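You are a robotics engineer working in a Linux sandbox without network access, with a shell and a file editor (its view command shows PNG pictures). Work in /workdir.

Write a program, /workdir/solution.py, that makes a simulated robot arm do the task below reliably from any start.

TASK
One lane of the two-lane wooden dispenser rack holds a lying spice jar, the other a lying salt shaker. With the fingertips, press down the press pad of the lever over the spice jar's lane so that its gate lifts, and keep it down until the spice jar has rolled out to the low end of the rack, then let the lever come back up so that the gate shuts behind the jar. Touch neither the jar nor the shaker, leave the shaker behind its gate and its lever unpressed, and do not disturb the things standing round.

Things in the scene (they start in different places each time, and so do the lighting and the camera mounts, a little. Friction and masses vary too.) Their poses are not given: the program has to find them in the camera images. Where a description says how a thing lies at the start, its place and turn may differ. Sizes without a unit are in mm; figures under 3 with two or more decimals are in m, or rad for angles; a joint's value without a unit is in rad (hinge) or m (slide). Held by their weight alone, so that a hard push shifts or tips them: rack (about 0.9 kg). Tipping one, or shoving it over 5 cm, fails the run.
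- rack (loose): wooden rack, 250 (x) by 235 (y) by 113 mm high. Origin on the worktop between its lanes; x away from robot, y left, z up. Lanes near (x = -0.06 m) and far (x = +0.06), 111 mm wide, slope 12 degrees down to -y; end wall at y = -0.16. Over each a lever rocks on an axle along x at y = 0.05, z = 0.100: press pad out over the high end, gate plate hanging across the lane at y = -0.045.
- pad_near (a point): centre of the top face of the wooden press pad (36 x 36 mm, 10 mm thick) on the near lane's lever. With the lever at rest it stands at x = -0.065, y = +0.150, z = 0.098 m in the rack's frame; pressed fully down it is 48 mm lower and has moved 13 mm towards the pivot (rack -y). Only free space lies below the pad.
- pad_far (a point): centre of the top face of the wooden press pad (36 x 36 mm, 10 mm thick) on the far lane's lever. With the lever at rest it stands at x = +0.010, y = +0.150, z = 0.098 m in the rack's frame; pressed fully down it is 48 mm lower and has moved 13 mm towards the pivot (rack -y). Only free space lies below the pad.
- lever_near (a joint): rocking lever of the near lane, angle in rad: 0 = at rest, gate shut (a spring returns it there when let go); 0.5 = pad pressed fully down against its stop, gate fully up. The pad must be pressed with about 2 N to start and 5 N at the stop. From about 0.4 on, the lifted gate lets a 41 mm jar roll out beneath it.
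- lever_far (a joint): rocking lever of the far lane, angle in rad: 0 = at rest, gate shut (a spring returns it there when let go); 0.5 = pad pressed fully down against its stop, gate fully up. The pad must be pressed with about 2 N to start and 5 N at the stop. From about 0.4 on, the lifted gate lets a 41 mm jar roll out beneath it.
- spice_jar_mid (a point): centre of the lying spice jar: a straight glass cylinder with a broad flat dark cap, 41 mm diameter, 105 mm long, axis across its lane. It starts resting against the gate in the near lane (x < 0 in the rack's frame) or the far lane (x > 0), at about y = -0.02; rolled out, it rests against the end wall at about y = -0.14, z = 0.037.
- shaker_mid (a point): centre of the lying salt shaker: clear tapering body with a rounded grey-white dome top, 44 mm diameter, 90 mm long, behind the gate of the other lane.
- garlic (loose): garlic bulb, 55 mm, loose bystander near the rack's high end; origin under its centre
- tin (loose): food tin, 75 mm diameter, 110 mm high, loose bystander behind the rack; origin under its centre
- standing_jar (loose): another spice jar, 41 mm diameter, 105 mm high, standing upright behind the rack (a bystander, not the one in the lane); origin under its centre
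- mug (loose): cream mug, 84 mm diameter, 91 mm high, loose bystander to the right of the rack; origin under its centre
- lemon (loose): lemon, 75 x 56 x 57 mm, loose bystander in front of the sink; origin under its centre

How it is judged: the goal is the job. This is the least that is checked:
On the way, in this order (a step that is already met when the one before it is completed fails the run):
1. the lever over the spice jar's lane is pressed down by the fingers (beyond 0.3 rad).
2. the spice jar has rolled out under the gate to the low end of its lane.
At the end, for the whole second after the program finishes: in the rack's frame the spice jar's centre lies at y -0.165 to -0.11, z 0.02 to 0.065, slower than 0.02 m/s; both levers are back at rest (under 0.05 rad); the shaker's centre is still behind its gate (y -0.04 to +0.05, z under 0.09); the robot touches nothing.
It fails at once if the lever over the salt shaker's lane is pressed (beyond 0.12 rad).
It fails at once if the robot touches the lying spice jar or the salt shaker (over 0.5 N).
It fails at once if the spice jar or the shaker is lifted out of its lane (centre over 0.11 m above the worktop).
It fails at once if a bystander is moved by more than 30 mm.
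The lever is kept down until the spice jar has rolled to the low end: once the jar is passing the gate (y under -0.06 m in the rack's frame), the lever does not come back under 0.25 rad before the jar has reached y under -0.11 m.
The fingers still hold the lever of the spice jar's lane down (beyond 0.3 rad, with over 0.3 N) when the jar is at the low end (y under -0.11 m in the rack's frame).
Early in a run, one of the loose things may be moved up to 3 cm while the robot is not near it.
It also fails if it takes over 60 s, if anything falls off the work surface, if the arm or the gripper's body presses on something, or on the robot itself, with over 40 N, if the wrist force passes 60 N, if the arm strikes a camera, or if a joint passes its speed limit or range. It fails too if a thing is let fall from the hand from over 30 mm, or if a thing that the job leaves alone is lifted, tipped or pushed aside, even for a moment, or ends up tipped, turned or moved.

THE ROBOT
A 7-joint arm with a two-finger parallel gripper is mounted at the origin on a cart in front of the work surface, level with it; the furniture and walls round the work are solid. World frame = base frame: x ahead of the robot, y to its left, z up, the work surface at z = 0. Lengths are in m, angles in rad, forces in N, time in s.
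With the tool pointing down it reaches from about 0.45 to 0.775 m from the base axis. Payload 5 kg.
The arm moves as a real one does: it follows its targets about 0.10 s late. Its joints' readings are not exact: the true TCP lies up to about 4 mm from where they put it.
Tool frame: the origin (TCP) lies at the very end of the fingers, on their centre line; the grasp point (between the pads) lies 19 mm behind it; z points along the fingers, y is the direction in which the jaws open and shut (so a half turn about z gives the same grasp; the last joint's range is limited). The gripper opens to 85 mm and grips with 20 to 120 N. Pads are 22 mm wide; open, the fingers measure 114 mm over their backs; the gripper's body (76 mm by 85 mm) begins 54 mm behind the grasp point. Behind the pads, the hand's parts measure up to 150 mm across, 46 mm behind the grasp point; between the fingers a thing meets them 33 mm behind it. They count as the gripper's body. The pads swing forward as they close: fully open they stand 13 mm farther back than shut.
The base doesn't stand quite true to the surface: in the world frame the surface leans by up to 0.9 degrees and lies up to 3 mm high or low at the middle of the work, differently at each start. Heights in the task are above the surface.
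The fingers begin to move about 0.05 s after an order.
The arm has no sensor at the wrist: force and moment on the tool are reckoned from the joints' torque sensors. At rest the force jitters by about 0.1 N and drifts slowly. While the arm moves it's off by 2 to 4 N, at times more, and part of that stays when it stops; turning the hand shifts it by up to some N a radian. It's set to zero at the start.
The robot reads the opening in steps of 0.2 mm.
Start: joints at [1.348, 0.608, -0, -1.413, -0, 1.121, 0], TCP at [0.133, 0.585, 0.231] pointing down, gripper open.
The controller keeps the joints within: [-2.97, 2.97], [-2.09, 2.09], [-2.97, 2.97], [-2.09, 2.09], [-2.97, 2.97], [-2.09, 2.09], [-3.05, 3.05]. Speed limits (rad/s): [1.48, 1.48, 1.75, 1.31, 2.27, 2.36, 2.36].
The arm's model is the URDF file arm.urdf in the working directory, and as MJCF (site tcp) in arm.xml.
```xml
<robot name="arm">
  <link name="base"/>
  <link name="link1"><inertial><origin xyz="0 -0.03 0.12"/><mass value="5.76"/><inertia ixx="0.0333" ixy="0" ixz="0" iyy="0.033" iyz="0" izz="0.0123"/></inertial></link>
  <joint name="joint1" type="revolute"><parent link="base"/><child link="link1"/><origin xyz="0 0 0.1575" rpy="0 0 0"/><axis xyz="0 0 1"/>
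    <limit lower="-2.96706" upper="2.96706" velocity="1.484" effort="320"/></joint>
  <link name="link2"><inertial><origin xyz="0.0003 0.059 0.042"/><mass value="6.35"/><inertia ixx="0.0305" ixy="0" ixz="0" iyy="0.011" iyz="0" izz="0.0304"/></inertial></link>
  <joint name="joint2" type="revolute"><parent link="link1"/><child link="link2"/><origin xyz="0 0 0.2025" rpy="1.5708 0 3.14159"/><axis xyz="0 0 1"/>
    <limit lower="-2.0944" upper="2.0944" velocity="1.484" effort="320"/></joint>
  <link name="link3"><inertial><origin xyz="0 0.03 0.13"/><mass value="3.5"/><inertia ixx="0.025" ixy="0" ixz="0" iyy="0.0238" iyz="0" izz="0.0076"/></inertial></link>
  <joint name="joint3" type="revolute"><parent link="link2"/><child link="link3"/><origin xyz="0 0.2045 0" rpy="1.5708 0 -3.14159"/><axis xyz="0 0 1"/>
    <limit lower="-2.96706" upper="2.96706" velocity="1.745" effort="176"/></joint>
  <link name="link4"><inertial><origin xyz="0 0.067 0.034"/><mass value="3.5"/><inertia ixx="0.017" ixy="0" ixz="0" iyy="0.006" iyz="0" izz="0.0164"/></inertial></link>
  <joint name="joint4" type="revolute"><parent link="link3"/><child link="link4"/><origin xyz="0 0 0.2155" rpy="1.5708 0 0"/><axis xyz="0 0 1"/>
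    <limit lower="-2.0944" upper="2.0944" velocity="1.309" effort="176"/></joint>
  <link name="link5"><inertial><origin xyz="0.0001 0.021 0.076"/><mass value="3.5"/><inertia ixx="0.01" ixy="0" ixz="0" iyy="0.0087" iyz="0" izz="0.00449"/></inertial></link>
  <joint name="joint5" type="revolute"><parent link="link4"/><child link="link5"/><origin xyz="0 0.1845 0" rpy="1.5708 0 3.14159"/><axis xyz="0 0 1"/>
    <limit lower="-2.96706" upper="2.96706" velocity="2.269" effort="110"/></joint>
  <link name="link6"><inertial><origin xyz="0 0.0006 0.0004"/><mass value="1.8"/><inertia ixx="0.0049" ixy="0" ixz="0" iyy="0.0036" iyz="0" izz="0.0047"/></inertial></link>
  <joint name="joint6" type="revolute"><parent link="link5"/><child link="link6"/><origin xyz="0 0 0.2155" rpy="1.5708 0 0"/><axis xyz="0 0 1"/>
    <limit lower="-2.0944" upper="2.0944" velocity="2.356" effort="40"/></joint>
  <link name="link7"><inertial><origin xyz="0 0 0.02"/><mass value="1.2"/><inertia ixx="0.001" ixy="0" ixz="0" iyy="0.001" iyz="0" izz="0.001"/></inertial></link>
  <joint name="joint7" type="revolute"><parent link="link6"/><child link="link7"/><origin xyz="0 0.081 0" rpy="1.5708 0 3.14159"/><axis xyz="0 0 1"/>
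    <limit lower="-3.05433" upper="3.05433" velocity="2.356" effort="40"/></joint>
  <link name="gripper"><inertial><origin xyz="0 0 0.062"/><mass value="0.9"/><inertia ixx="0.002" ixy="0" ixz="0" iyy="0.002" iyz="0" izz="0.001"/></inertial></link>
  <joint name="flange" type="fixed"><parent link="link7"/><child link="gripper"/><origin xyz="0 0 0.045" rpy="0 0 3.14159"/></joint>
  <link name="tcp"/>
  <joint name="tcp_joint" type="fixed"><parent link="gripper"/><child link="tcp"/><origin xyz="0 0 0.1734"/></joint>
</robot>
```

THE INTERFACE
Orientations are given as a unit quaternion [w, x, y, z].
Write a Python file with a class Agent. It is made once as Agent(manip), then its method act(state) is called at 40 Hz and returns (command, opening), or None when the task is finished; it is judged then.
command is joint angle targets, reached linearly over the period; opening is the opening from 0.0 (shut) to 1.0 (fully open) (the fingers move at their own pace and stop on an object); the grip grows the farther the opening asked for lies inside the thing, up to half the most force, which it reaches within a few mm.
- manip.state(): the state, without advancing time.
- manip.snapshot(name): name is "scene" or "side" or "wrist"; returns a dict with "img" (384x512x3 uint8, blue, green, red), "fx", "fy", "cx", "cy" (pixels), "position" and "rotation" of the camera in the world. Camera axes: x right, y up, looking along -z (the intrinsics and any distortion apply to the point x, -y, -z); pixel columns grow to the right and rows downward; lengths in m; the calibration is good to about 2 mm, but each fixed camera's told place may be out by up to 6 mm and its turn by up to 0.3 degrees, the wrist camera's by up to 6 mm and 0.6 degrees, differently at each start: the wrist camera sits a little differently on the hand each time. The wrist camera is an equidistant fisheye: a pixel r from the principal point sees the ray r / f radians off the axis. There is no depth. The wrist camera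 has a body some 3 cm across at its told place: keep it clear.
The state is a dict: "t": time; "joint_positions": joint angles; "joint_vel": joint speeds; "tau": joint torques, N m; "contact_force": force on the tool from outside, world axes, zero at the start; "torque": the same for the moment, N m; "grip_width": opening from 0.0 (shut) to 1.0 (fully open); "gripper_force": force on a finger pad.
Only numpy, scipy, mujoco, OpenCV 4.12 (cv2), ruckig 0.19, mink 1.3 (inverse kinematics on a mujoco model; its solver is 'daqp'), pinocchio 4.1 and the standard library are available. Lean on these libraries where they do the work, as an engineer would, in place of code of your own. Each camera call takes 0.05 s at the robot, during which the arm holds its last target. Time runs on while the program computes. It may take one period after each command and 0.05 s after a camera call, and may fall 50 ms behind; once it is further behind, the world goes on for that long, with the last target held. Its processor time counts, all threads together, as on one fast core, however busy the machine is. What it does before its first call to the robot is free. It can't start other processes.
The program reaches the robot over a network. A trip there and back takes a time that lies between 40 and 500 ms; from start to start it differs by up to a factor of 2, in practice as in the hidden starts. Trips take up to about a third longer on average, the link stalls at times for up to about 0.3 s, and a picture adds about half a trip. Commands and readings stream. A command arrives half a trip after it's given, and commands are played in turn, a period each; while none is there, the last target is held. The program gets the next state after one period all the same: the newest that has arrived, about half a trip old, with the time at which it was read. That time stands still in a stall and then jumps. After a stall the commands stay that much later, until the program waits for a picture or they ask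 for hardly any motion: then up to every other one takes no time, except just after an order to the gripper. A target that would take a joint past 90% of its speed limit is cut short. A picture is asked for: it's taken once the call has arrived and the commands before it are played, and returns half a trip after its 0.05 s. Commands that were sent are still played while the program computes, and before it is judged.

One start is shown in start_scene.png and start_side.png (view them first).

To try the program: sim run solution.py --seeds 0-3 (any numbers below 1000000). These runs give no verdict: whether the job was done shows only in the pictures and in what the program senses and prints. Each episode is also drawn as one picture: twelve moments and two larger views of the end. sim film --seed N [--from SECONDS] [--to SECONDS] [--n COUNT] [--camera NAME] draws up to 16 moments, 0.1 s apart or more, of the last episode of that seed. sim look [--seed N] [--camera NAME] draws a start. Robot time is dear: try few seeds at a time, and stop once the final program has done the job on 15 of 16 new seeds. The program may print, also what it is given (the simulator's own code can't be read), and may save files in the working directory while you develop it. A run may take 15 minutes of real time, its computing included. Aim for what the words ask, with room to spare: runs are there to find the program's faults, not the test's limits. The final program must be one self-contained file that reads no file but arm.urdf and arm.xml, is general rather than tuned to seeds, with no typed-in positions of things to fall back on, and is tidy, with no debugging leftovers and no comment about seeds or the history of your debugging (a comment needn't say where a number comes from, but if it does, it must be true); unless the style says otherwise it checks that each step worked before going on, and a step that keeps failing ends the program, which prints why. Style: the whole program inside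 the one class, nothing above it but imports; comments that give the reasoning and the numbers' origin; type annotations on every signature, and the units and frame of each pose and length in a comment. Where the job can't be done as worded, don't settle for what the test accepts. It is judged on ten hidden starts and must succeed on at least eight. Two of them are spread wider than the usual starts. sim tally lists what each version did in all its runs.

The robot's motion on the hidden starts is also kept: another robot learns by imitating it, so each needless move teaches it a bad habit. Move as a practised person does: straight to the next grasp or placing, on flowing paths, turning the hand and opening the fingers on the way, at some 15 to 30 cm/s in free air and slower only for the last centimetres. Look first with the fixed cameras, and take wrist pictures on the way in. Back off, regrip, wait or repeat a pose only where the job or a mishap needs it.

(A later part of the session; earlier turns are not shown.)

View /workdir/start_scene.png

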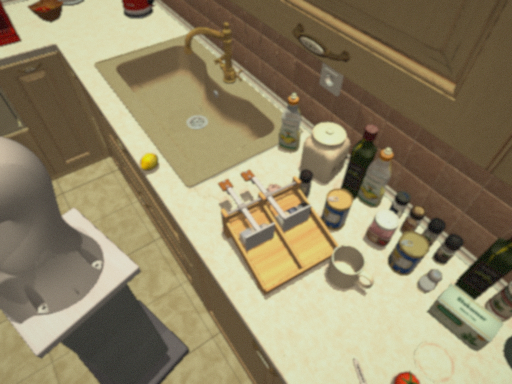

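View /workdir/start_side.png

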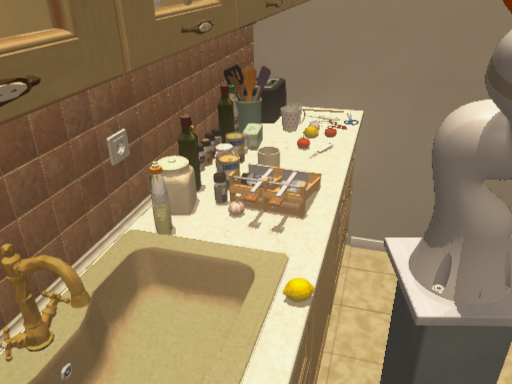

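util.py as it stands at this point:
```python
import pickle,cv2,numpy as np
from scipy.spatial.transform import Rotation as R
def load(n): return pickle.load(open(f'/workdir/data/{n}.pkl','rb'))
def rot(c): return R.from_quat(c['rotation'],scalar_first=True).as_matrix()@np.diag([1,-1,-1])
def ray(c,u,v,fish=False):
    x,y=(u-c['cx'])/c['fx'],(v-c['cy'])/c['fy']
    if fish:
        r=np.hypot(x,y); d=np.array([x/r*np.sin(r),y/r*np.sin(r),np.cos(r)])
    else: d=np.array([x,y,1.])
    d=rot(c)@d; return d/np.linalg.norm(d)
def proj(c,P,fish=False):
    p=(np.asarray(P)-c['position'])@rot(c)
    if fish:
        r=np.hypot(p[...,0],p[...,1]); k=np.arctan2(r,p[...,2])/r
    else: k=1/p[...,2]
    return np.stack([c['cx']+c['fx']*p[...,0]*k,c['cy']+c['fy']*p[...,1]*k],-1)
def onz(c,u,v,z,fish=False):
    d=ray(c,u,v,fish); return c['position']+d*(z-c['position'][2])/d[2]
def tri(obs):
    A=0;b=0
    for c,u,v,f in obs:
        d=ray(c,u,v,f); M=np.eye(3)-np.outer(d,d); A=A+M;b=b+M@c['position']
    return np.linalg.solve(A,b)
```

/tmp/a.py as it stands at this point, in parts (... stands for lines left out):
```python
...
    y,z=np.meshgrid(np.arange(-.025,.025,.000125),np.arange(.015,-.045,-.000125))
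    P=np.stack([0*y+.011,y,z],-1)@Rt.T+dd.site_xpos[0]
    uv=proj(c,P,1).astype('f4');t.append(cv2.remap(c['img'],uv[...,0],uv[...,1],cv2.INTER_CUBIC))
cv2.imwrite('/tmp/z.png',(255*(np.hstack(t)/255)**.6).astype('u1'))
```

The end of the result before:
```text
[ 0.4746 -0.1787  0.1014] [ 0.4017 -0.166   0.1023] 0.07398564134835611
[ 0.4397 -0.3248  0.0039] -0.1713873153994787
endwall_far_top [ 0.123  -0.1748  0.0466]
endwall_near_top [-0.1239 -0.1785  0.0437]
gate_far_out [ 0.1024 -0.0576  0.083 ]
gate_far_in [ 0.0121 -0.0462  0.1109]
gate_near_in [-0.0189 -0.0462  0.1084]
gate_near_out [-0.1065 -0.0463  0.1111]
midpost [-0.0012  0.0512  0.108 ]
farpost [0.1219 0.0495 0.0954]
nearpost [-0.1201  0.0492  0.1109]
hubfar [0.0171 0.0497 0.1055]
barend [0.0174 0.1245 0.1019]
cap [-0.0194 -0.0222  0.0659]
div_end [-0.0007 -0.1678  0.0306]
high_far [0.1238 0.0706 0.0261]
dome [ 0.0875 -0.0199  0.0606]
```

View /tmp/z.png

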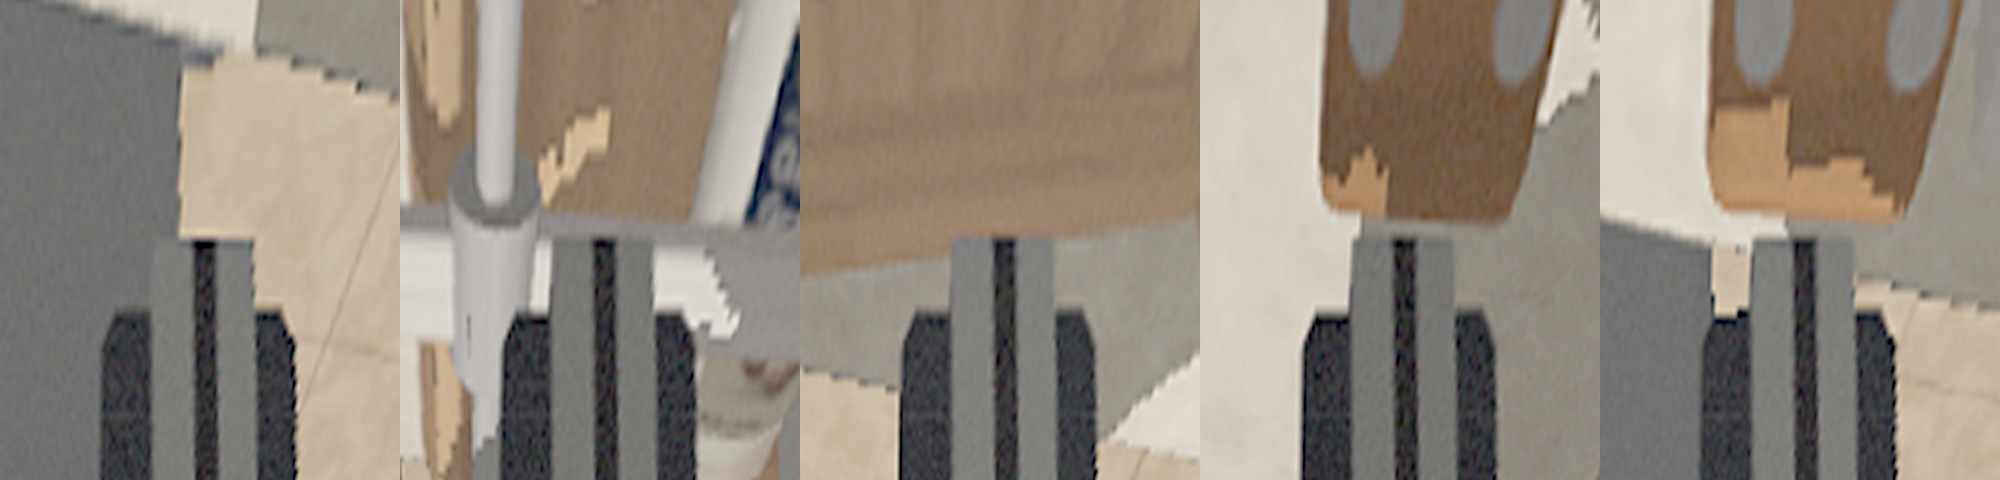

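```bash
cd /workdir; python -c "
import mujoco;print(mujoco.__version__,mujoco.mj_multiRay.__doc__)"
cat > solution.py <<'E'
from collections.abc import Generator
from typing import Any

import cv2
import mink
import mujoco
import numpy as np
import ruckig
from scipy.optimize import minimize
from scipy.spatial.transform import Rotation


class Agent:
    """Lets the spice jar out of the dispenser rack by pressing its lane's lever.

    The fixed cameras give the rack's pose and the jar's lane. The hand swings over
    with the fingers shutting, takes one wrist picture on the way in, and presses the
    pad along its arc. The depth is counted from where the fingers feel the pad, since
    too little keeps the jar in and too much would tip the rack over its high end.
    The lever is held until the scene camera shows the jar at the end wall.

    Units are m, rad, s and N. Frames: world = robot base; rack and tool as in the task.
    A "rack pose" is (x, y, z, yaw) of the rack's frame in the world. Lanes are numbered
    0 (near) and 1 (far).
    """

    class Failure(Exception):
        """A step that could not be made to work; the text says why."""

    # A motion yields joint targets (rad), one per period.
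    Motion = Generator[np.ndarray, None, Any]
    # A snapshot, with what take_picture adds to it.
    Picture = dict[str, Any]

    PERIOD = 0.025  # s, act() is called at 40 Hz
    ATTEMPTS = 3

    # The rack, from the task's description (m, rack frame).
    LANE_NAMES = ("near", "far")
    LANE_X = (-0.06, 0.06)
    PADS = np.array([[-0.065, 0.150, 0.098], [0.010, 0.150, 0.098]])
    LEVER_ARM = 0.100  # m, from the axle to the pad's centre
    JAR_OUT = np.array([0.0, -0.14, 0.037])  # the jar's centre at the end wall
    SLOPE = np.radians(12.0)

    # Pad travel in m. The jar passes from 39 mm (0.4 rad) and the stop is at 48 mm
    # (0.5 rad), so aim between them.
    PRESS_DEPTH = 0.0435
    DEEPER_STEP = 0.002  # m, added when the jar does not come
    # Until the touch is reported (it comes up to a trip late), go only so far that a
    # height misjudged by 10 mm still stays short of the stop.
    BLIND_DEPTH = 0.036
    # Finger pad readings in N. The reading is about half the force on the lever: 1 N
    # when it starts to move, 2.5 N at most before the stop, and 0 in free air.
    TOUCH_FORCE = 0.3
    STOP_FORCE = 3.5

    # The wrist picture is taken from here (m, from the pad, rack axes): on the way in,
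    # with pad and lanes in view beside the fingers, and well above the rack's 113 mm.
    LOOK_OFFSET = np.array([0.0, 0.03, 0.065])
    SLOW_HEIGHT = 0.012  # m above the pad; from here on the descent is slow and plumb
    LEAVE_HEIGHT = 0.045  # m above the pad, where the hand ends
    SWING_SPEED = 0.30  # m/s of the TCP, in free air
    APPROACH_SPEED = 0.15  # m/s
    PRESS_SPEED = 0.06  # m/s, places the touch within 1.5 mm (one period)
    RELEASE_SPEED = 0.10  # m/s, lowers the gate gently

    WRIST_TO_TCP = 0.2994  # m, from joint 6 to the TCP (arm.urdf)
    TIP_HALF_SIZE = np.array([0.011, 0.0065])  # m, of the shut fingertips, tool x and y

    # ------------------------------------------------------------------ interface

    def __init__(self, manip: Any) -> None:
        self.manip = manip
        arm = mujoco.MjModel.from_xml_path("arm.xml")
        self.arm = mink.Configuration(arm)
        self.tcp_task = mink.FrameTask("tcp", "site", position_cost=1.0, orientation_cost=0.3)
        # The spare degree of freedom is spent on keeping joint 3 at zero: elbow up.
        self.elbow_task = mink.PostureTask(arm, cost=np.array([0, 0, 0.1, 0, 0, 0, 0]))
        self.elbow_task.set_target(np.zeros(7))
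        self.joint_limits = [mink.ConfigurationLimit(arm, min_distance_from_limits=0.03)]
        self.rack_model = self.build_rack_model()
        self.rack_data = mujoco.MjData(self.rack_model)
        self.state: dict[str, Any] = {}
        self.target = np.zeros(7)  # rad, the last joint target given
        self.script = self.run()

    def act(self, state: dict[str, Any]) -> tuple[np.ndarray, float] | None:
        self.state = state
        try:
            self.target = next(self.script)
        except StopIteration:
            return None
        except self.Failure as failure:
            print(f"Giving up: {failure}.")
            return None
        return self.target, 0.0  # the shut fingers are the pressing tool throughout

    # -------------------------------------------------------------------- the job

    def run(self) -> Motion:
        """Look, go to the pad, press, and check the outcome; try again on a mishap."""
        self.target = np.array(self.state["joint_positions"])
        rack, evidence = self.survey()
        trouble = ""
        for _ in range(self.ATTEMPTS):
            if trouble:
                print(f"Trying again: {trouble}.")
            lane = int(evidence > 0)
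            yield from self.swing_to_look_pose(rack, lane)

            # The rack may have been shifted meanwhile, so find it afresh from close by.
            wrist = self.take_picture("wrist")
            self.calibrate_on_fingertips(wrist)
            seen, match = self.fit_rack(wrist, self.search_near(wrist, rack, 0.048))
            if match < 0.6:
                trouble = "the wrist camera does not show the rack where expected"
                rack, evidence = self.survey()
                continue
            rack = seen
            evidence += self.lane_evidence(wrist, rack)
            # The wrong lever must never be pressed: ask for a cap that is, over all
            # pictures, at least twice as dark as anything in the other lane.
            if int(evidence > 0) != lane or abs(evidence) < np.log(2.0):
                trouble = "the pictures leave the jar's lane in doubt"
                continue
            seen, match = self.fit_pad(wrist, rack, lane)
            if match < 0.6:
                trouble = "the wrist camera does not show the pad clearly"
                continue
            rack = seen

            trouble = yield from self.work_lever(rack, lane)
            if not trouble:
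                self.check_outcome(rack, lane)
                print(f"Done: the jar has rolled out of the {self.LANE_NAMES[lane]} lane.")
                return
        raise self.Failure(trouble)

    def survey(self) -> tuple[np.ndarray, float]:
        """The rack pose and the lane evidence, from the two fixed cameras."""
        for _ in range(self.ATTEMPTS):
            scene = self.take_picture("scene")
            rack, match = self.fit_rack(scene, self.search_worktop(scene))
            if match > 0.6:
                break
        else:
            raise self.Failure("the scene camera does not show the rack")
        evidence = self.lane_evidence(scene, rack)
        # The gates hide most of the jar from the scene camera, but not from the side.
        side = self.take_picture("side")
        from_side, match = self.fit_rack(side, self.search_near(side, rack, 0.024))
        if match > 0.5:
            evidence += self.lane_evidence(side, from_side)
        return rack, evidence

    def work_lever(self, rack: np.ndarray, lane: int) -> Motion:
        """Press the lane's pad, hold it until the jar is out, and let it up.

        Returns what went wrong, or "". The stroke is one path, whose parameter is the
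        TCP's height (m) above the place where the camera expects the first touch.
        """
        hand = self.hand_rotation(rack, lane)
        # The leaning fingertips touch with their lowest corner, a little below the TCP.
        corner = np.abs(hand.as_matrix()[2, :2]) @ self.TIP_HALF_SIZE
        contact = self.to_world(rack, self.PADS[lane] + [0.0, 0.0, corner])  # world
        to_pivot = Rotation.from_euler("z", rack[3]).apply([0.0, -1.0, 0.0])  # world
        start, start_hand = self.tcp_pose(self.target)
        top = start[2] - contact[2]
        aside = (start - contact) * [1.0, 1.0, 0.0]  # m, world
        turn = (start_hand * hand.inv()).as_rotvec()  # rad, world

        def joints_at(height: float, curving_in: bool = False) -> np.ndarray:
            # On the way in, a parabola takes up the offset and ends plumb over the pad.
            left = max(height - self.SLOW_HEIGHT, 0.0) / (top - self.SLOW_HEIGHT)
            left = left**2 if curving_in else 0.0
            # Below the touch the tips follow the pad's arc, so they do not drag the rack.
            inward = self.LEVER_ARM - np.sqrt(self.LEVER_ARM**2 - min(height, 0.0) ** 2)
            position = contact + left * aside + inward * to_pivot + [0.0, 0.0, height]
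            return self.solve_ik(position, Rotation.from_rotvec(left * turn) * hand, self.target)

        stroke = ruckig.InputParameter(1)
        stroke.current_position = [top]
        stroke.max_acceleration, stroke.max_jerk = [0.6], [6.0]  # m/s^2, m/s^3: soft
        planner, step = ruckig.Ruckig(1, self.PERIOD), ruckig.OutputParameter(1)

        def advance(goal: float, speed: float, end_velocity: float = 0.0) -> bool:
            # One period along the stroke; False once the goal height is reached.
            stroke.target_position, stroke.target_velocity = [goal], [end_velocity]
            stroke.max_velocity = [speed]
            result = planner.update(stroke, step)
            step.pass_to_input(stroke)
            return result == ruckig.Result.Working

        def move(goal: float, speed: float) -> Agent.Motion:
            moving = True
            while moving:
                moving = advance(goal, speed)
                yield joints_at(stroke.current_position[0])

        moving = True
        while moving:
            moving = advance(self.SLOW_HEIGHT, self.APPROACH_SPEED, -self.PRESS_SPEED)
            yield joints_at(stroke.current_position[0], curving_in=True)

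        # Press. Each force comes with the height at which it was read, so the link's
        # delay does not spoil the touch height, and the hand need not stop for it.
        trouble = "the arm did not follow the press"
        goal, last_free, touch = -self.BLIND_DEPTH, top, None
        for _ in range(round(5.0 / self.PERIOD)):
            height = self.tcp_pose(self.state["joint_positions"])[0][2] - contact[2]
            force = self.state["gripper_force"]
            if touch is None and force < self.TOUCH_FORCE:
                last_free = height
                if height < -0.015:
                    trouble = "the fingers did not meet the pad"
                    break
            elif touch is None:
                # The touch lies between two readings. A stall may leave these far
                # apart; then the camera's estimate (zero) decides within the gap.
                slack = min(last_free - height, 0.0015) / 2
                touch = float(np.clip(0.0, height + slack, last_free - slack))
                if touch > 0.015:
                    trouble = "the fingers met something above the pad"
                    break
                goal = touch - self.PRESS_DEPTH
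            elif force > self.STOP_FORCE:
                goal = max(goal, height + 0.002)  # on the stop: ease off it
            moving = advance(goal, self.PRESS_SPEED)
            yield joints_at(stroke.current_position[0])
            if touch is not None and not moving and abs(height - goal) < 0.001:
                trouble = ""
                break

        # Hold. The jar needs about 0.45 s for its 120 mm down a 12 degree slope.
        if not trouble:
            for picture in range(8):
                yield from self.hold(0.25)
                force = self.state["gripper_force"]
                jar_y = self.released_jar_y(self.take_picture("scene"), rack, lane)
                if jar_y is not None and jar_y < -0.125:
                    break
                if force < self.TOUCH_FORCE:
                    trouble = "the pad slipped from under the fingers"
                    break
                if jar_y is None and picture in (1, 3) and force < self.STOP_FORCE:
                    goal -= self.DEEPER_STEP
                    yield from move(goal, self.PRESS_SPEED)
            else:
                trouble = "the jar did not roll to the low end"

        yield from move(self.LEAVE_HEIGHT, self.RELEASE_SPEED)
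        return trouble

    def check_outcome(self, rack: np.ndarray, lane: int) -> None:
        """Make sure that the gate is shut again, with only the jar beyond the gates."""
        for _ in range(self.ATTEMPTS):
            scene = self.take_picture("scene")
            seen, _ = self.fit_rack(scene, self.search_near(scene, rack, 0.016))
            angles = np.arange(0.0, 0.51, 0.1)  # rad
            matches = [self.match(scene, self.render(scene, seen, lane, a), seen)[0] for a in angles]
            jar_y = self.item_y(scene, seen, lane)
            if np.argmax(matches) != 0:
                trouble = "the gate has not shut again"
            elif jar_y is None or jar_y > -0.11:
                trouble = "the jar is not at the low end"
            elif self.item_y(scene, seen, 1 - lane) is not None:
                trouble = "the shaker is no longer behind its gate"
            else:
                return
        raise self.Failure(trouble)

    # --------------------------------------------------------------------- motion

    def tcp_pose(self, joints: np.ndarray) -> tuple[np.ndarray, Rotation]:
        """The TCP's position (m) and rotation in the world, for joint angles in rad."""
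        self.arm.update(np.asarray(joints))
        pose = self.arm.get_transform_frame_to_world("tcp", "site")
        return pose.translation().copy(), Rotation.from_matrix(pose.rotation().as_matrix())

    def solve_ik(self, position: np.ndarray, hand: Rotation, guess: np.ndarray) -> np.ndarray:
        """Joint angles (rad) near the guess for a TCP position (m) and rotation, world."""
        self.tcp_task.set_target(mink.SE3(np.r_[hand.as_quat(scalar_first=True), position]))
        self.arm.update(guess)
        tasks = [self.tcp_task, self.elbow_task]
        for _ in range(30):
            change = mink.solve_ik(self.arm, tasks, 1.0, "daqp", 1e-6, limits=self.joint_limits)
            self.arm.integrate_inplace(change, 1.0)
            if np.abs(change).max() < 1e-4:
                break
        if np.linalg.norm(self.tcp_task.compute_error(self.arm)[:3]) > 0.002:
            raise self.Failure("the pad is out of the arm's reach")
        return self.arm.q.copy()

    def hand_rotation(self, rack: np.ndarray, lane: int) -> Rotation:
        """The tool's rotation in the world for looking at and pressing the lane's pad.

        The jaws lie along the lever, which turns the hand's narrow side to the other
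        pad. The hand leans 0.2 rad away from the rack, about half the pad's tilt: that
        keeps the knuckles off the lever and turns the wrist camera to the lanes.
        """
        along = Rotation.from_euler("z", rack[3]).apply([0.0, 1.0, 0.0])  # world
        pad = self.to_world(rack, self.PADS[lane])
        wrist = pad[:2] + 0.2 * self.WRIST_TO_TCP * along[:2]  # m, world x and y
        # Lean in x only as needed: within 0.46 m of the base axis the elbow nears its
        # limit, and beyond x = 0.52 m the wrist nears the wall cupboards.
        wrist[0] = np.clip(wrist[0], np.sqrt(max(0.46**2 - wrist[1] ** 2, 0.0)), 0.52)
        lean = (wrist - pad[:2]) / self.WRIST_TO_TCP
        z_axis = -np.r_[lean, np.sqrt(1.0 - lean @ lean)]
        x_axis = np.cross(z_axis, along)  # the camera's side, away from the robot
        x_axis /= np.linalg.norm(x_axis)
        return Rotation.from_matrix(np.column_stack([x_axis, np.cross(z_axis, x_axis), z_axis]))

    def swing_to_look_pose(self, rack: np.ndarray, lane: int) -> Motion:
        """Move straight in joint space, which is an arc round the base, to the look pose."""
        position = self.to_world(rack, self.PADS[lane] + self.LOOK_OFFSET)
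        guess = np.r_[np.arctan2(position[1], position[0]), self.target[1:]]
        start = self.target
        change = self.solve_ik(position, self.hand_rotation(rack, lane), guess) - start
        way = [self.tcp_pose(start + share * change)[0] for share in np.linspace(0, 1, 11)]
        # Time it by the TCP's way in m; 0.3 m per rad keeps every joint under 1 rad/s.
        length = max(np.linalg.norm(np.diff(way, axis=0), axis=1).sum(),
                     0.3 * np.abs(change).max(), 1e-4)
        plan, trajectory = ruckig.InputParameter(1), ruckig.Trajectory(1)
        plan.current_position, plan.target_position = [0.0], [length]
        plan.max_velocity, plan.max_acceleration, plan.max_jerk = [self.SWING_SPEED], [0.8], [4.0]
        ruckig.Ruckig(1).calculate(plan, trajectory)
        # The extra 0.05 s lets the lagging arm come to rest for the picture.
        for time in np.arange(self.PERIOD, trajectory.duration + 0.05, self.PERIOD):
            yield start + change * trajectory.at_time(min(time, trajectory.duration))[0][0] / length

    def hold(self, seconds: float) -> Motion:
        for _ in range(round(seconds / self.PERIOD)):
            yield self.target

    # -------------------------------------------------------------------- cameras

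    def take_picture(self, name: str) -> Picture:
        return self.prepare(name, self.manip.snapshot(name))

    @staticmethod
    def prepare(name: str, snapshot: dict[str, Any]) -> Picture:
        """Add the camera's axes and the two images that everything is found in.

        "warmth" is log(red / blue): high on wood, low on metal, glass and the worktop,
        and nearly the same in shadow as in light. "brightness" is the log of the
        strongest channel. The 8 grey levels added to both calm the noise in the dark.
        """
        image = cv2.GaussianBlur(snapshot["img"].astype(np.float32), (0, 0), 0.7) + 8.0
        blue, green, red = cv2.split(image)
        free = np.ones(red.shape, np.float32)
        if name == "wrist":
            # The shut hand's outline in pixels, with a margin for the camera's mounting.
            hand = [(40, 384), (205, 270), (238, 270), (250, 228), (325, 228),
                    (345, 268), (380, 268), (511, 330), (511, 384)]
            cv2.fillPoly(free, [np.array(hand, np.int32)], 0.0)
        axes = Rotation.from_quat(snapshot["rotation"], scalar_first=True).as_matrix()
        return {**snapshot,
                "position": np.array(snapshot["position"], float),  # m, world
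                "axes": axes * [1.0, -1.0, -1.0],  # columns: right, down, ahead; world
                "fisheye": name == "wrist",
                "warmth": np.log(red / blue),
                "brightness": np.log(cv2.max(cv2.max(red, green), blue)),
                "free": free}

    @staticmethod
    def sample(picture: Picture, points: np.ndarray, *images: str) -> list[np.ndarray]:
        """The named images' values at rows x columns x 3 points (m, world); 0 outside."""
        local = (points - picture["position"]).astype(np.float32) @ picture["axes"].astype(np.float32)
        right, down, ahead = np.moveaxis(local, -1, 0)
        if picture["fisheye"]:
            off_axis = np.hypot(right, down) + 1e-9
            scale = np.arctan2(off_axis, ahead) / off_axis
        else:
            scale = 1.0 / np.maximum(ahead, 1e-3)
        columns = (picture["cx"] + picture["fx"] * right * scale).astype(np.float32)
        rows = (picture["cy"] + picture["fy"] * down * scale).astype(np.float32)
        return [cv2.remap(picture[image], columns, rows, cv2.INTER_LINEAR) for image in images]

    def calibrate_on_fingertips(self, wrist: Picture) -> None:
        """Shift the wrist camera's told place so that the fingertips appear where they are.

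        The picture is straightened onto the fingers' flank that faces the camera, and
        searched for their pattern: two grey pads, black between and behind them.
        """
        tcp, hand = self.tcp_pose(self.manip.state()["joint_positions"])
        cell = 0.0004  # m
        y, z = np.meshgrid(np.arange(-60, 61) * cell, np.arange(-110, 61) * cell)  # m, tool
        flank = np.stack([np.full_like(y, self.TIP_HALF_SIZE[0]), y, z], axis=-1)
        seen, = self.sample(wrist, tcp + flank @ hand.as_matrix().T, "brightness")
        # The pattern's sizes (m, tool frame) are measured in wrist pictures. The
        # background may be darker than a pad, so cap all brightness at the pads' own.
        seen = np.minimum(seen, np.median(seen[(np.abs(y) < 0.003) & (z < -0.025)]) + 1.5)
        black = (((np.abs(y) < 0.0015) & (z < self.TIP_Z))
                 | ((np.abs(y) > 0.0065) & (np.abs(y) < 0.012) & (z < self.TIP_Z - 0.009)))
        slack_y, slack_z = 25, 50  # cells; 8 mm of error, seen at a slant along z
        pattern = (~black)[slack_z:-slack_z, slack_y:-slack_y].astype(np.float32)
        _, match, _, (column, row) = cv2.minMaxLoc(cv2.matchTemplate(seen, pattern, cv2.TM_CCOEFF_NORMED))
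        shift = hand.apply([0.0, (column - slack_y) * cell, (row - slack_z) * cell])  # m, world
        # Only the part across the line of sight is observed.
        sight = tcp - wrist["position"]
        shift -= sight * (shift @ sight) / (sight @ sight)
        if match > 0.6:  # otherwise the told place stands; the pad is wide enough for that
            wrist["position"] = wrist["position"] - shift

    TIP_Z = -0.008

    # ----------------------------------------------------------- finding the rack

    @staticmethod
    def build_rack_model() -> mujoco.MjModel:
        """The rack as simple shapes (m, rack frame), to be compared with the pictures.

        Sizes come from the task's description, details from wrist pictures. A shape's
        "user" value is its expected warmth, relative to the rack's wood.
        """
        def lever(x_pad: float, x_bar: float, x_gate: float) -> str:
            return f"""
              <body pos="0 .05 .1"><joint axis="-1 0 0"/>
                <geom pos="{x_pad} .1 -.007" size=".0175 .0175 .0045" user="1.3"/>
                <geom pos="{x_pad} .0895 -.0025" type="cylinder" size=".004 .001" user="0"/>
                <geom pos="{x_pad} .1105 -.0025" type="cylinder" size=".004 .001" user="0"/>
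                <geom pos="{x_bar} -.008 0" size=".007 .087 .004" user="0"/>
                <geom pos="{x_gate} -.095 -.019" size=".046 .002 .029" user="0"/>
              </body>"""

        return mujoco.MjModel.from_xml_string(f"""
          <mujoco><size nuser_geom="1"/><default><geom type="box" user="1"/></default>
            <worldbody>
              <geom name="item0" type="cylinder" size=".02" fromto="-.11 -.022 .063 -.01 -.022 .063" user="0"/>
              <geom name="item1" type="cylinder" size=".02" fromto=".01 -.022 .063 .11 -.022 .063" user="0"/>
              <frame pos="0 -.05 .035" euler="12 0 0">
                <geom pos="0 0 -.004" size=".125 .122 .004"/>
                <geom pos="-.12 0 .008" size=".005 .122 .014"/>
                <geom pos="0 0 .008" size=".004 .122 .012"/>
                <geom pos=".12 0 .008" size=".005 .122 .014"/>
                <geom pos="0 -.119 .014" size=".125 .004 .022"/>
              </frame>
              <geom pos="0 .066 .016" size=".125 .004 .016"/>
              <geom pos="-.12 .05 .0565" size=".005 .014 .0565"/>
              <geom pos="0 .05 .0565" size=".005 .014 .0565"/>
              <geom pos=".12 .05 .0565" size=".005 .014 .0565"/>
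              <geom type="cylinder" size=".0035" fromto="-.12 .05 .1 .12 .05 .1" user="0"/>
              {lever(-0.065, -0.065, -0.062)}
              {lever(0.010, 0.017, 0.058)}
            </worldbody>
          </mujoco>""")

    @staticmethod
    def to_world(racks: np.ndarray, points: np.ndarray) -> np.ndarray:
        """Points (m) from the rack's frame to the world; poses and points broadcast."""
        x, y, z, yaw = np.moveaxis(racks, -1, 0)
        px, py, pz = np.moveaxis(points, -1, 0)
        cos, sin = np.cos(yaw), np.sin(yaw)
        return np.stack([x + cos * px - sin * py, y + sin * px + cos * py, z + pz], axis=-1)

    @staticmethod
    def grid(*axes: np.ndarray | list[float]) -> np.ndarray:
        """Every combination of the axes' values, one per row."""
        return np.stack(np.meshgrid(*axes, indexing="ij"), axis=-1).reshape(-1, len(axes))

    def render(self, picture: Picture, rack: np.ndarray, lane: int = 0, angle: float = 0.0,
               spacing: float = 0.006, aims: np.ndarray | None = None) -> dict[str, np.ndarray]:
        """What the camera should see of the rack, with the lane's lever at an angle (rad).

        Rays go through the aims (m, rack frame), by default a grid with the given
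        spacing (m) over the rack and a rim of worktop. Returns the points they hit (m,
        rack frame), the shapes there and their warmth; a ray that misses ends at its aim.
        """
        if aims is None:
            aims = self.grid(np.arange(-0.17, 0.17, spacing), np.arange(-0.21, 0.21, spacing), [0.06])
        self.rack_data.qpos[:] = np.eye(2)[lane] * angle
        mujoco.mj_kinematics(self.rack_model, self.rack_data)
        eye = Rotation.from_euler("z", -rack[3]).apply(picture["position"] - rack[:3])
        reach = np.linalg.norm(aims - eye, axis=1, keepdims=True)
        rays = (aims - eye) / reach
        shapes, distances = np.empty(len(rays), np.int32), np.empty(len(rays))
        mujoco.mj_multiRay(self.rack_model, self.rack_data, eye, rays.ravel(), None, True, -1,
                           shapes, distances, None, len(rays), 10.0)
        hit = shapes >= 0
        reach[hit, 0] = distances[hit]
        return {"points": eye + rays * reach, "shapes": shapes,
                "warmth": np.where(hit, self.rack_model.geom_user[shapes, 0], 0.1)}

    def match(self, picture: Picture, view: dict[str, np.ndarray], racks: np.ndarray) -> np.ndarray:
        """For each rack pose, the correlation (1 at best) of expected and seen warmth."""
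        racks = np.atleast_2d(racks).astype(np.float32)
        points = self.to_world(racks[:, None], view["points"].astype(np.float32))
        seen, weight = self.sample(picture, points, "warmth", "free")
        count = weight.sum(axis=1, keepdims=True) + 1e-6
        expected = view["warmth"].astype(np.float32)[None]
        a, b = (v - (weight * v).sum(axis=1, keepdims=True) / count for v in (seen, expected))
        spread = np.sqrt((weight * a * a).sum(axis=1) * (weight * b * b).sum(axis=1)) + 1e-6
        # A pose with most of its points out of sight could only match by chance.
        return (weight * a * b).sum(axis=1) / spread * (count[:, 0] > 0.25 * weight.shape[1])

    def search_worktop(self, picture: Picture) -> np.ndarray:
        """The best rack pose on a coarse grid over the worktop within the arm's reach."""
        racks = self.grid(np.arange(0.35, 0.76, 0.025), np.arange(-0.65, 0.31, 0.025), [0.0],
                          np.radians(np.arange(-60, 61, 15)))
        view = self.render(picture, racks.mean(axis=0), spacing=0.025)
        best = racks[np.argmax(self.match(picture, view, racks))]
        return self.search_near(picture, best, 0.024)

    def search_near(self, picture: Picture, rack: np.ndarray, reach: float) -> np.ndarray:
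        """The best rack pose on a grid within `reach` (m) and 0.14 rad of the given one."""
        shifts = np.arange(-reach, reach + 0.001, 0.008)
        racks = rack + self.grid(shifts, shifts, [0.0], np.linspace(-0.14, 0.14, 5))
        return racks[np.argmax(self.match(picture, self.render(picture, rack, spacing=0.011), racks))]

    def refine(self, picture: Picture, view: dict[str, np.ndarray], rack: np.ndarray,
               steps: np.ndarray) -> tuple[np.ndarray, float]:
        """The best rack pose along the steps (rows of pose changes), and its match."""
        count = len(steps)
        best = minimize(lambda p: -float(self.match(picture, view, rack + p @ steps)[0]),
                        np.zeros(count), method="Nelder-Mead",
                        options={"initial_simplex": np.eye(count + 1, count, -1),
                                 "xatol": 0.08, "fatol": 1e-3, "maxfev": 100})
        return rack + best.x @ steps, -best.fun

    def fit_rack(self, picture: Picture, guess: np.ndarray, lane: int = 0,
                 angle: float = 0.0) -> tuple[np.ndarray, float]:
        """The rack pose in x, y and yaw, and its match; the lever's angle is in rad."""
        steps = np.diag([0.004, 0.004, 0.0, 0.03])[[0, 1, 3]]
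        return self.refine(picture, self.render(picture, guess, lane, angle), guess, steps)

    def fit_pad(self, wrist: Picture, rack: np.ndarray, lane: int) -> tuple[np.ndarray, float]:
        """The rack pose shifted so that the lane's pad fits best, and its match.

        The height comes from the pad's apparent size, so it is tried along the line of
        sight, where it does not move the pad in the picture.
        """
        near = np.arange(-0.03, 0.0301, 0.001)  # m round the pad's centre
        aims = self.PADS[lane] + self.grid(near, near, [-0.004])
        sight = self.to_world(rack, self.PADS[lane]) - wrist["position"]
        steps = np.array([[0.002, 0, 0, 0], [0, 0.002, 0, 0], [*(0.02 * sight), 0]])
        for _ in range(2):
            rack, match = self.refine(wrist, self.render(wrist, rack, aims=aims), rack, steps)
        return rack, match

    # ------------------------------------------------------------ finding the jar

    def lane_evidence(self, picture: Picture, rack: np.ndarray) -> float:
        """Log of how much darker the far lane's thing is than the near lane's, at its darkest.

        The jar's cap, a fifth of its length, is black; nothing on the shaker is. So the
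        value is positive for a jar in the far lane, and 0 if a lane is out of sight.
        """
        aims = self.grid(np.arange(-0.12, 0.12, 0.002), np.arange(-0.06, 0.02, 0.002), [0.063])
        view = self.render(picture, rack, aims=aims)
        brightness, free = self.sample(picture, self.to_world(rack, view["points"])[None],
                                       "brightness", "free")
        darkest = []
        for lane in (0, 1):
            on_item = view["shapes"] == self.rack_model.geom(f"item{lane}").id
            in_sight = on_item & (free[0] > 0.99)
            if in_sight.sum() < max(0.7 * on_item.sum(), 20):
                return 0.0
            darkest.append(np.percentile(brightness[0, in_sight], 5))
        return float(darkest[0] - darkest[1])

    def released_jar_y(self, scene: Picture, rack: np.ndarray, lane: int) -> float | None:
        """item_y for a picture taken with the lane's lever held down."""
        angle = float(np.arcsin(self.PRESS_DEPTH / self.LEVER_ARM))
        seen, _ = self.fit_rack(scene, self.search_near(scene, rack, 0.016), lane, angle)
        return self.item_y(scene, seen, lane)

    def item_y(self, scene: Picture, rack: np.ndarray, lane: int) -> float | None:
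        """The y (m, rack frame) of a thing lying in the lane below its gate, if there is one.

        A jar-sized patch is slid along the lane at the height of the jar's axis. Where
        a thing lies, the patch is much less warm than on the lane's bare wood.
        """
        downhill = np.array([0.0, 1.0, np.tan(self.SLOPE)])
        centres = self.JAR_OUT + np.arange(-0.01, 0.051, 0.0025)[:, None] * downhill  # m, rack
        patch = self.grid(np.linspace(-0.04, 0.04, 17), np.linspace(-0.016, 0.016, 7), [0.0])
        patch[:, 0] += self.LANE_X[lane]
        warmth, = self.sample(scene, self.to_world(rack, centres[:, None] + patch), "warmth")
        view = self.render(scene, rack, spacing=0.011)
        whole, = self.sample(scene, self.to_world(rack, view["points"])[None], "warmth")
        wood, grey = (np.median(whole[0, view["warmth"] == value]) for value in (1.0, 0.0))
        woodenness = (warmth.mean(axis=1) - grey) / (wood - grey)
        return float(centres[np.argmin(woodenness), 1]) if woodenness.min() < 0.5 else None
E
cat > off.py <<'E'
import time,sys
from util import *
from solution import Agent
np.set_printoptions(precision=4,suppress=True,linewidth=170)
A=Agent(None)
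def overlay(p,rack,lane=0,ang=0,crop=None,s=3):
    h,w=384,512
    u,v=np.meshgrid(np.arange(w),np.arange(h));x=(u-p['cx'])/p['fx'];y=(v-p['cy'])/p['fy']
    r=np.hypot(x,y);d=np.stack([x/r*np.sin(r),y/r*np.sin(r),np.cos(r)],-1) if p['fisheye'] else np.stack([x,y,1+0*x],-1)
    P=d.reshape(-1,3)@p['axes'].T+p['position']
    vw=A.render(p,rack,lane,ang,aims=R.from_euler('z',-rack[3]).apply(P-rack[:3]))
    m=cv2.resize(vw['warmth'].reshape(h,w),None,fx=s,fy=s,interpolation=cv2.INTER_NEAREST)
    im=cv2.resize(p['img'],None,fx=s,fy=s,interpolation=cv2.INTER_CUBIC)
    e=(m!=np.roll(m,1,0))|(m!=np.roll(m,1,1));im[e]=(0,255,0)
    if p['fisheye']: im[cv2.resize(p['free'],None,fx=s,fy=s)<.5,0]=120
    if crop:
        c=(proj(p,rack[:3]+[0,0,.05])*s).astype(int);im=im[c[1]-85*s:c[1]+85*s,c[0]-85*s:c[0]+85*s]
    return im
if __name__=='__main__':
    ims=[]
    for i in range(8):
        d=load(f's{i}');t=time.process_time()
        sc=A.prepare('scene',d['scene']);r,m=A.fit_rack(sc,A.search_worktop(sc));e=A.lane_evidence(sc,r);t1=time.process_time()
        sd=A.prepare('side',d['side']);r2,m2=A.fit_rack(sd,A.search_near(sd,r,.024));e2=A.lane_evidence(sd,r2)
        print(i,r,'%.2f %.2f'%(m,e),r2,'%.2f %.2f'%(m2,e2),'t %.2f %.2f'%(t1-t,time.process_time()-t1),A.item_y(sc,r,0),A.item_y(sc,r,1))
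        if i==0: r0=r
        if i in(0,2): ims+=[overlay(sc,r,crop=1),overlay(sd,r2,crop=1)]
    d=load('survey');W=[]
    class M: pass
    for k,(n,c,st) in enumerate(d['pics']):
        p=A.prepare(n,c);t=time.process_time()
        if n=='wrist' and k<5:
            A.manip=M();A.manip.state=lambda:st;A.calibrate_on_fingertips(p)
            r,m=A.fit_rack(p,A.search_near(p,r0,.048));print(k,p['position']-c['position'],r,m,A.lane_evidence(p,r),[(A.to_world(x[0],A.PADS[l]),round(x[1],2)) for l in (0,1) for x in [A.fit_pad(p,r,l)]],time.process_time()-t)
            W.append(overlay(p,r,s=2))
        if n=='scene': print(k,A.released_jar_y(p,r0,0),time.process_time()-t)
    cv2.imwrite('/tmp/z.png',np.hstack(ims));cv2.imwrite('/tmp/z2.png',np.vstack([np.hstack(W[:2]),np.hstack(W[3:5])]))
E
OMP_NUM_THREADS=1 python off.py
```

View /tmp/z.png

View /tmp/z2.png

```text
3.10.0 mj_multiRay(m: mujoco._structs.MjModel, d: mujoco._structs.MjData, pnt: typing.Annotated[numpy.typing.NDArray[numpy.float64], "[3, 1]"], vec: typing.Annotated[numpy.typing.NDArray[numpy.float64], "[m, 1]"], geomgroup: typing.Annotated[numpy.typing.NDArray[numpy.uint8], "[6, 1]"] | None, flg_static: bool, bodyexclude: typing.SupportsInt | typing.SupportsIndex, geomid: typing.Annotated[numpy.typing.NDArray[numpy.int32], "[m, 1]", "flags.writeable"], dist: typing.Annotated[numpy.typing.NDArray[numpy.float64], "[m, 1]", "flags.writeable"], normal: typing.Annotated[numpy.typing.NDArray[numpy.float64], "[m, 1]", "flags.writeable"] | None, nray: typing.SupportsInt | typing.SupportsIndex, cutoff: typing.SupportsFloat | typing.SupportsIndex) -> None

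Intersect multiple rays emanating from a single point, compute normals if given. Similar semantics to mj_ray, but vec, normal and dist are arrays. Geoms further than cutoff are ignored.

0 [ 0.4457 -0.3197  0.     -0.1612] 0.88 -0.31 [ 0.442  -0.316   0.     -0.1601] 0.83 -0.89 t 0.70 0.04 None None
1 [ 0.4827 -0.3685  0.     -0.2679] 0.90 0.52 [ 0.4771 -0.3756  0.     -0.2711] 0.87 0.88 t 0.18 0.04 None None
2 [ 0.4719 -0.3813  0.     -0.357 ] 0.89 0.52 [ 0.4817 -0.3688  0.     -0.3561] 0.85 0.90 t 0.17 0.04 None None
3 [ 0.4607 -0.4021  0.     -0.2313] 0.90 0.56 [ 0.4599 -0.4101  0.     -0.2421] 0.86 0.98 t 0.14 0.04 None None
4 [ 0.4722 -0.3058  0.     -0.2632] 0.86 -0.31 [ 0.4746 -0.3112  0.     -0.2622] 0.85 -0.46 t 0.14 0.04 None None
5 [ 0.4473 -0.2455  0.     -0.3064] 0.81 -0.23 [ 0.4445 -0.2489  0.     -0.3117] 0.81 -0.67 t 0.17 0.04 None None
6 [ 0.4766 -0.2966  0.     -0.2895] 0.86 -0.34 [ 0.4683 -0.3088  0.     -0.2941] 0.86 -0.85 t 0.14 0.04 None None
7 [ 0.4424 -0.2544  0.     -0.3264] 0.85 0.09 [ 0.4449 -0.261   0.     -0.3254] 0.83 0.61 t 0.14 0.04 None None
0 [ 0.003   0.0006 -0.0022] [ 0.4403 -0.3261  0.     -0.1724] 0.8265752792358398 -1.0097532272338867 [(array([ 0.4005, -0.1648,  0.0985]), np.float64(0.85)), (array([ 0.4768, -0.1778,  0.0995]), np.float64(0.91))] 0.17056127999999982
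1 [ 0.0033  0.0006 -0.0019] [ 0.4403 -0.3231  0.     -0.1751] 0.7946581840515137 0.0 [(array([ 0.4021, -0.1622,  0.0999]), np.float64(0.51)), (array([ 0.4787, -0.1788,  0.1095]), np.float64(0.73))] 0.17735213200000022
2 [ 0.0031  0.0006 -0.0018] [ 0.4418 -0.3251  0.     -0.1709] 0.8613269329071045 -1.152613878250122 [(array([ 0.4012, -0.1494,  0.089 ]), np.float64(0.9)), (array([ 0.4792, -0.175 ,  0.1011]), np.float64(0.87))] 0.1795183800000002
3 [ 0.0033  0.0006 -0.0019] [ 0.44   -0.3258  0.     -0.1647] 0.7758108973503113 -1.5953140258789062 [(array([ 0.4005, -0.1672,  0.098 ]), np.float64(0.0)), (array([ 0.498 , -0.1658,  0.1637]), np.float64(0.87))] 0.17784644999999966
4 [ 0.003   0.0006 -0.0022] [ 0.4407 -0.3269  0.     -0.1717] 0.7810842394828796 -1.3580405712127686 [(array([ 0.4273, -0.1534,  0.1543]), np.float64(0.83)), (array([ 0.4781, -0.1768,  0.1064]), np.float64(0.77))] 0.2449474270000005
5 None 0.024635533999999737
8 -0.14250000000000002 0.027416136000000257
11 -0.14 0.030607403999999505
```

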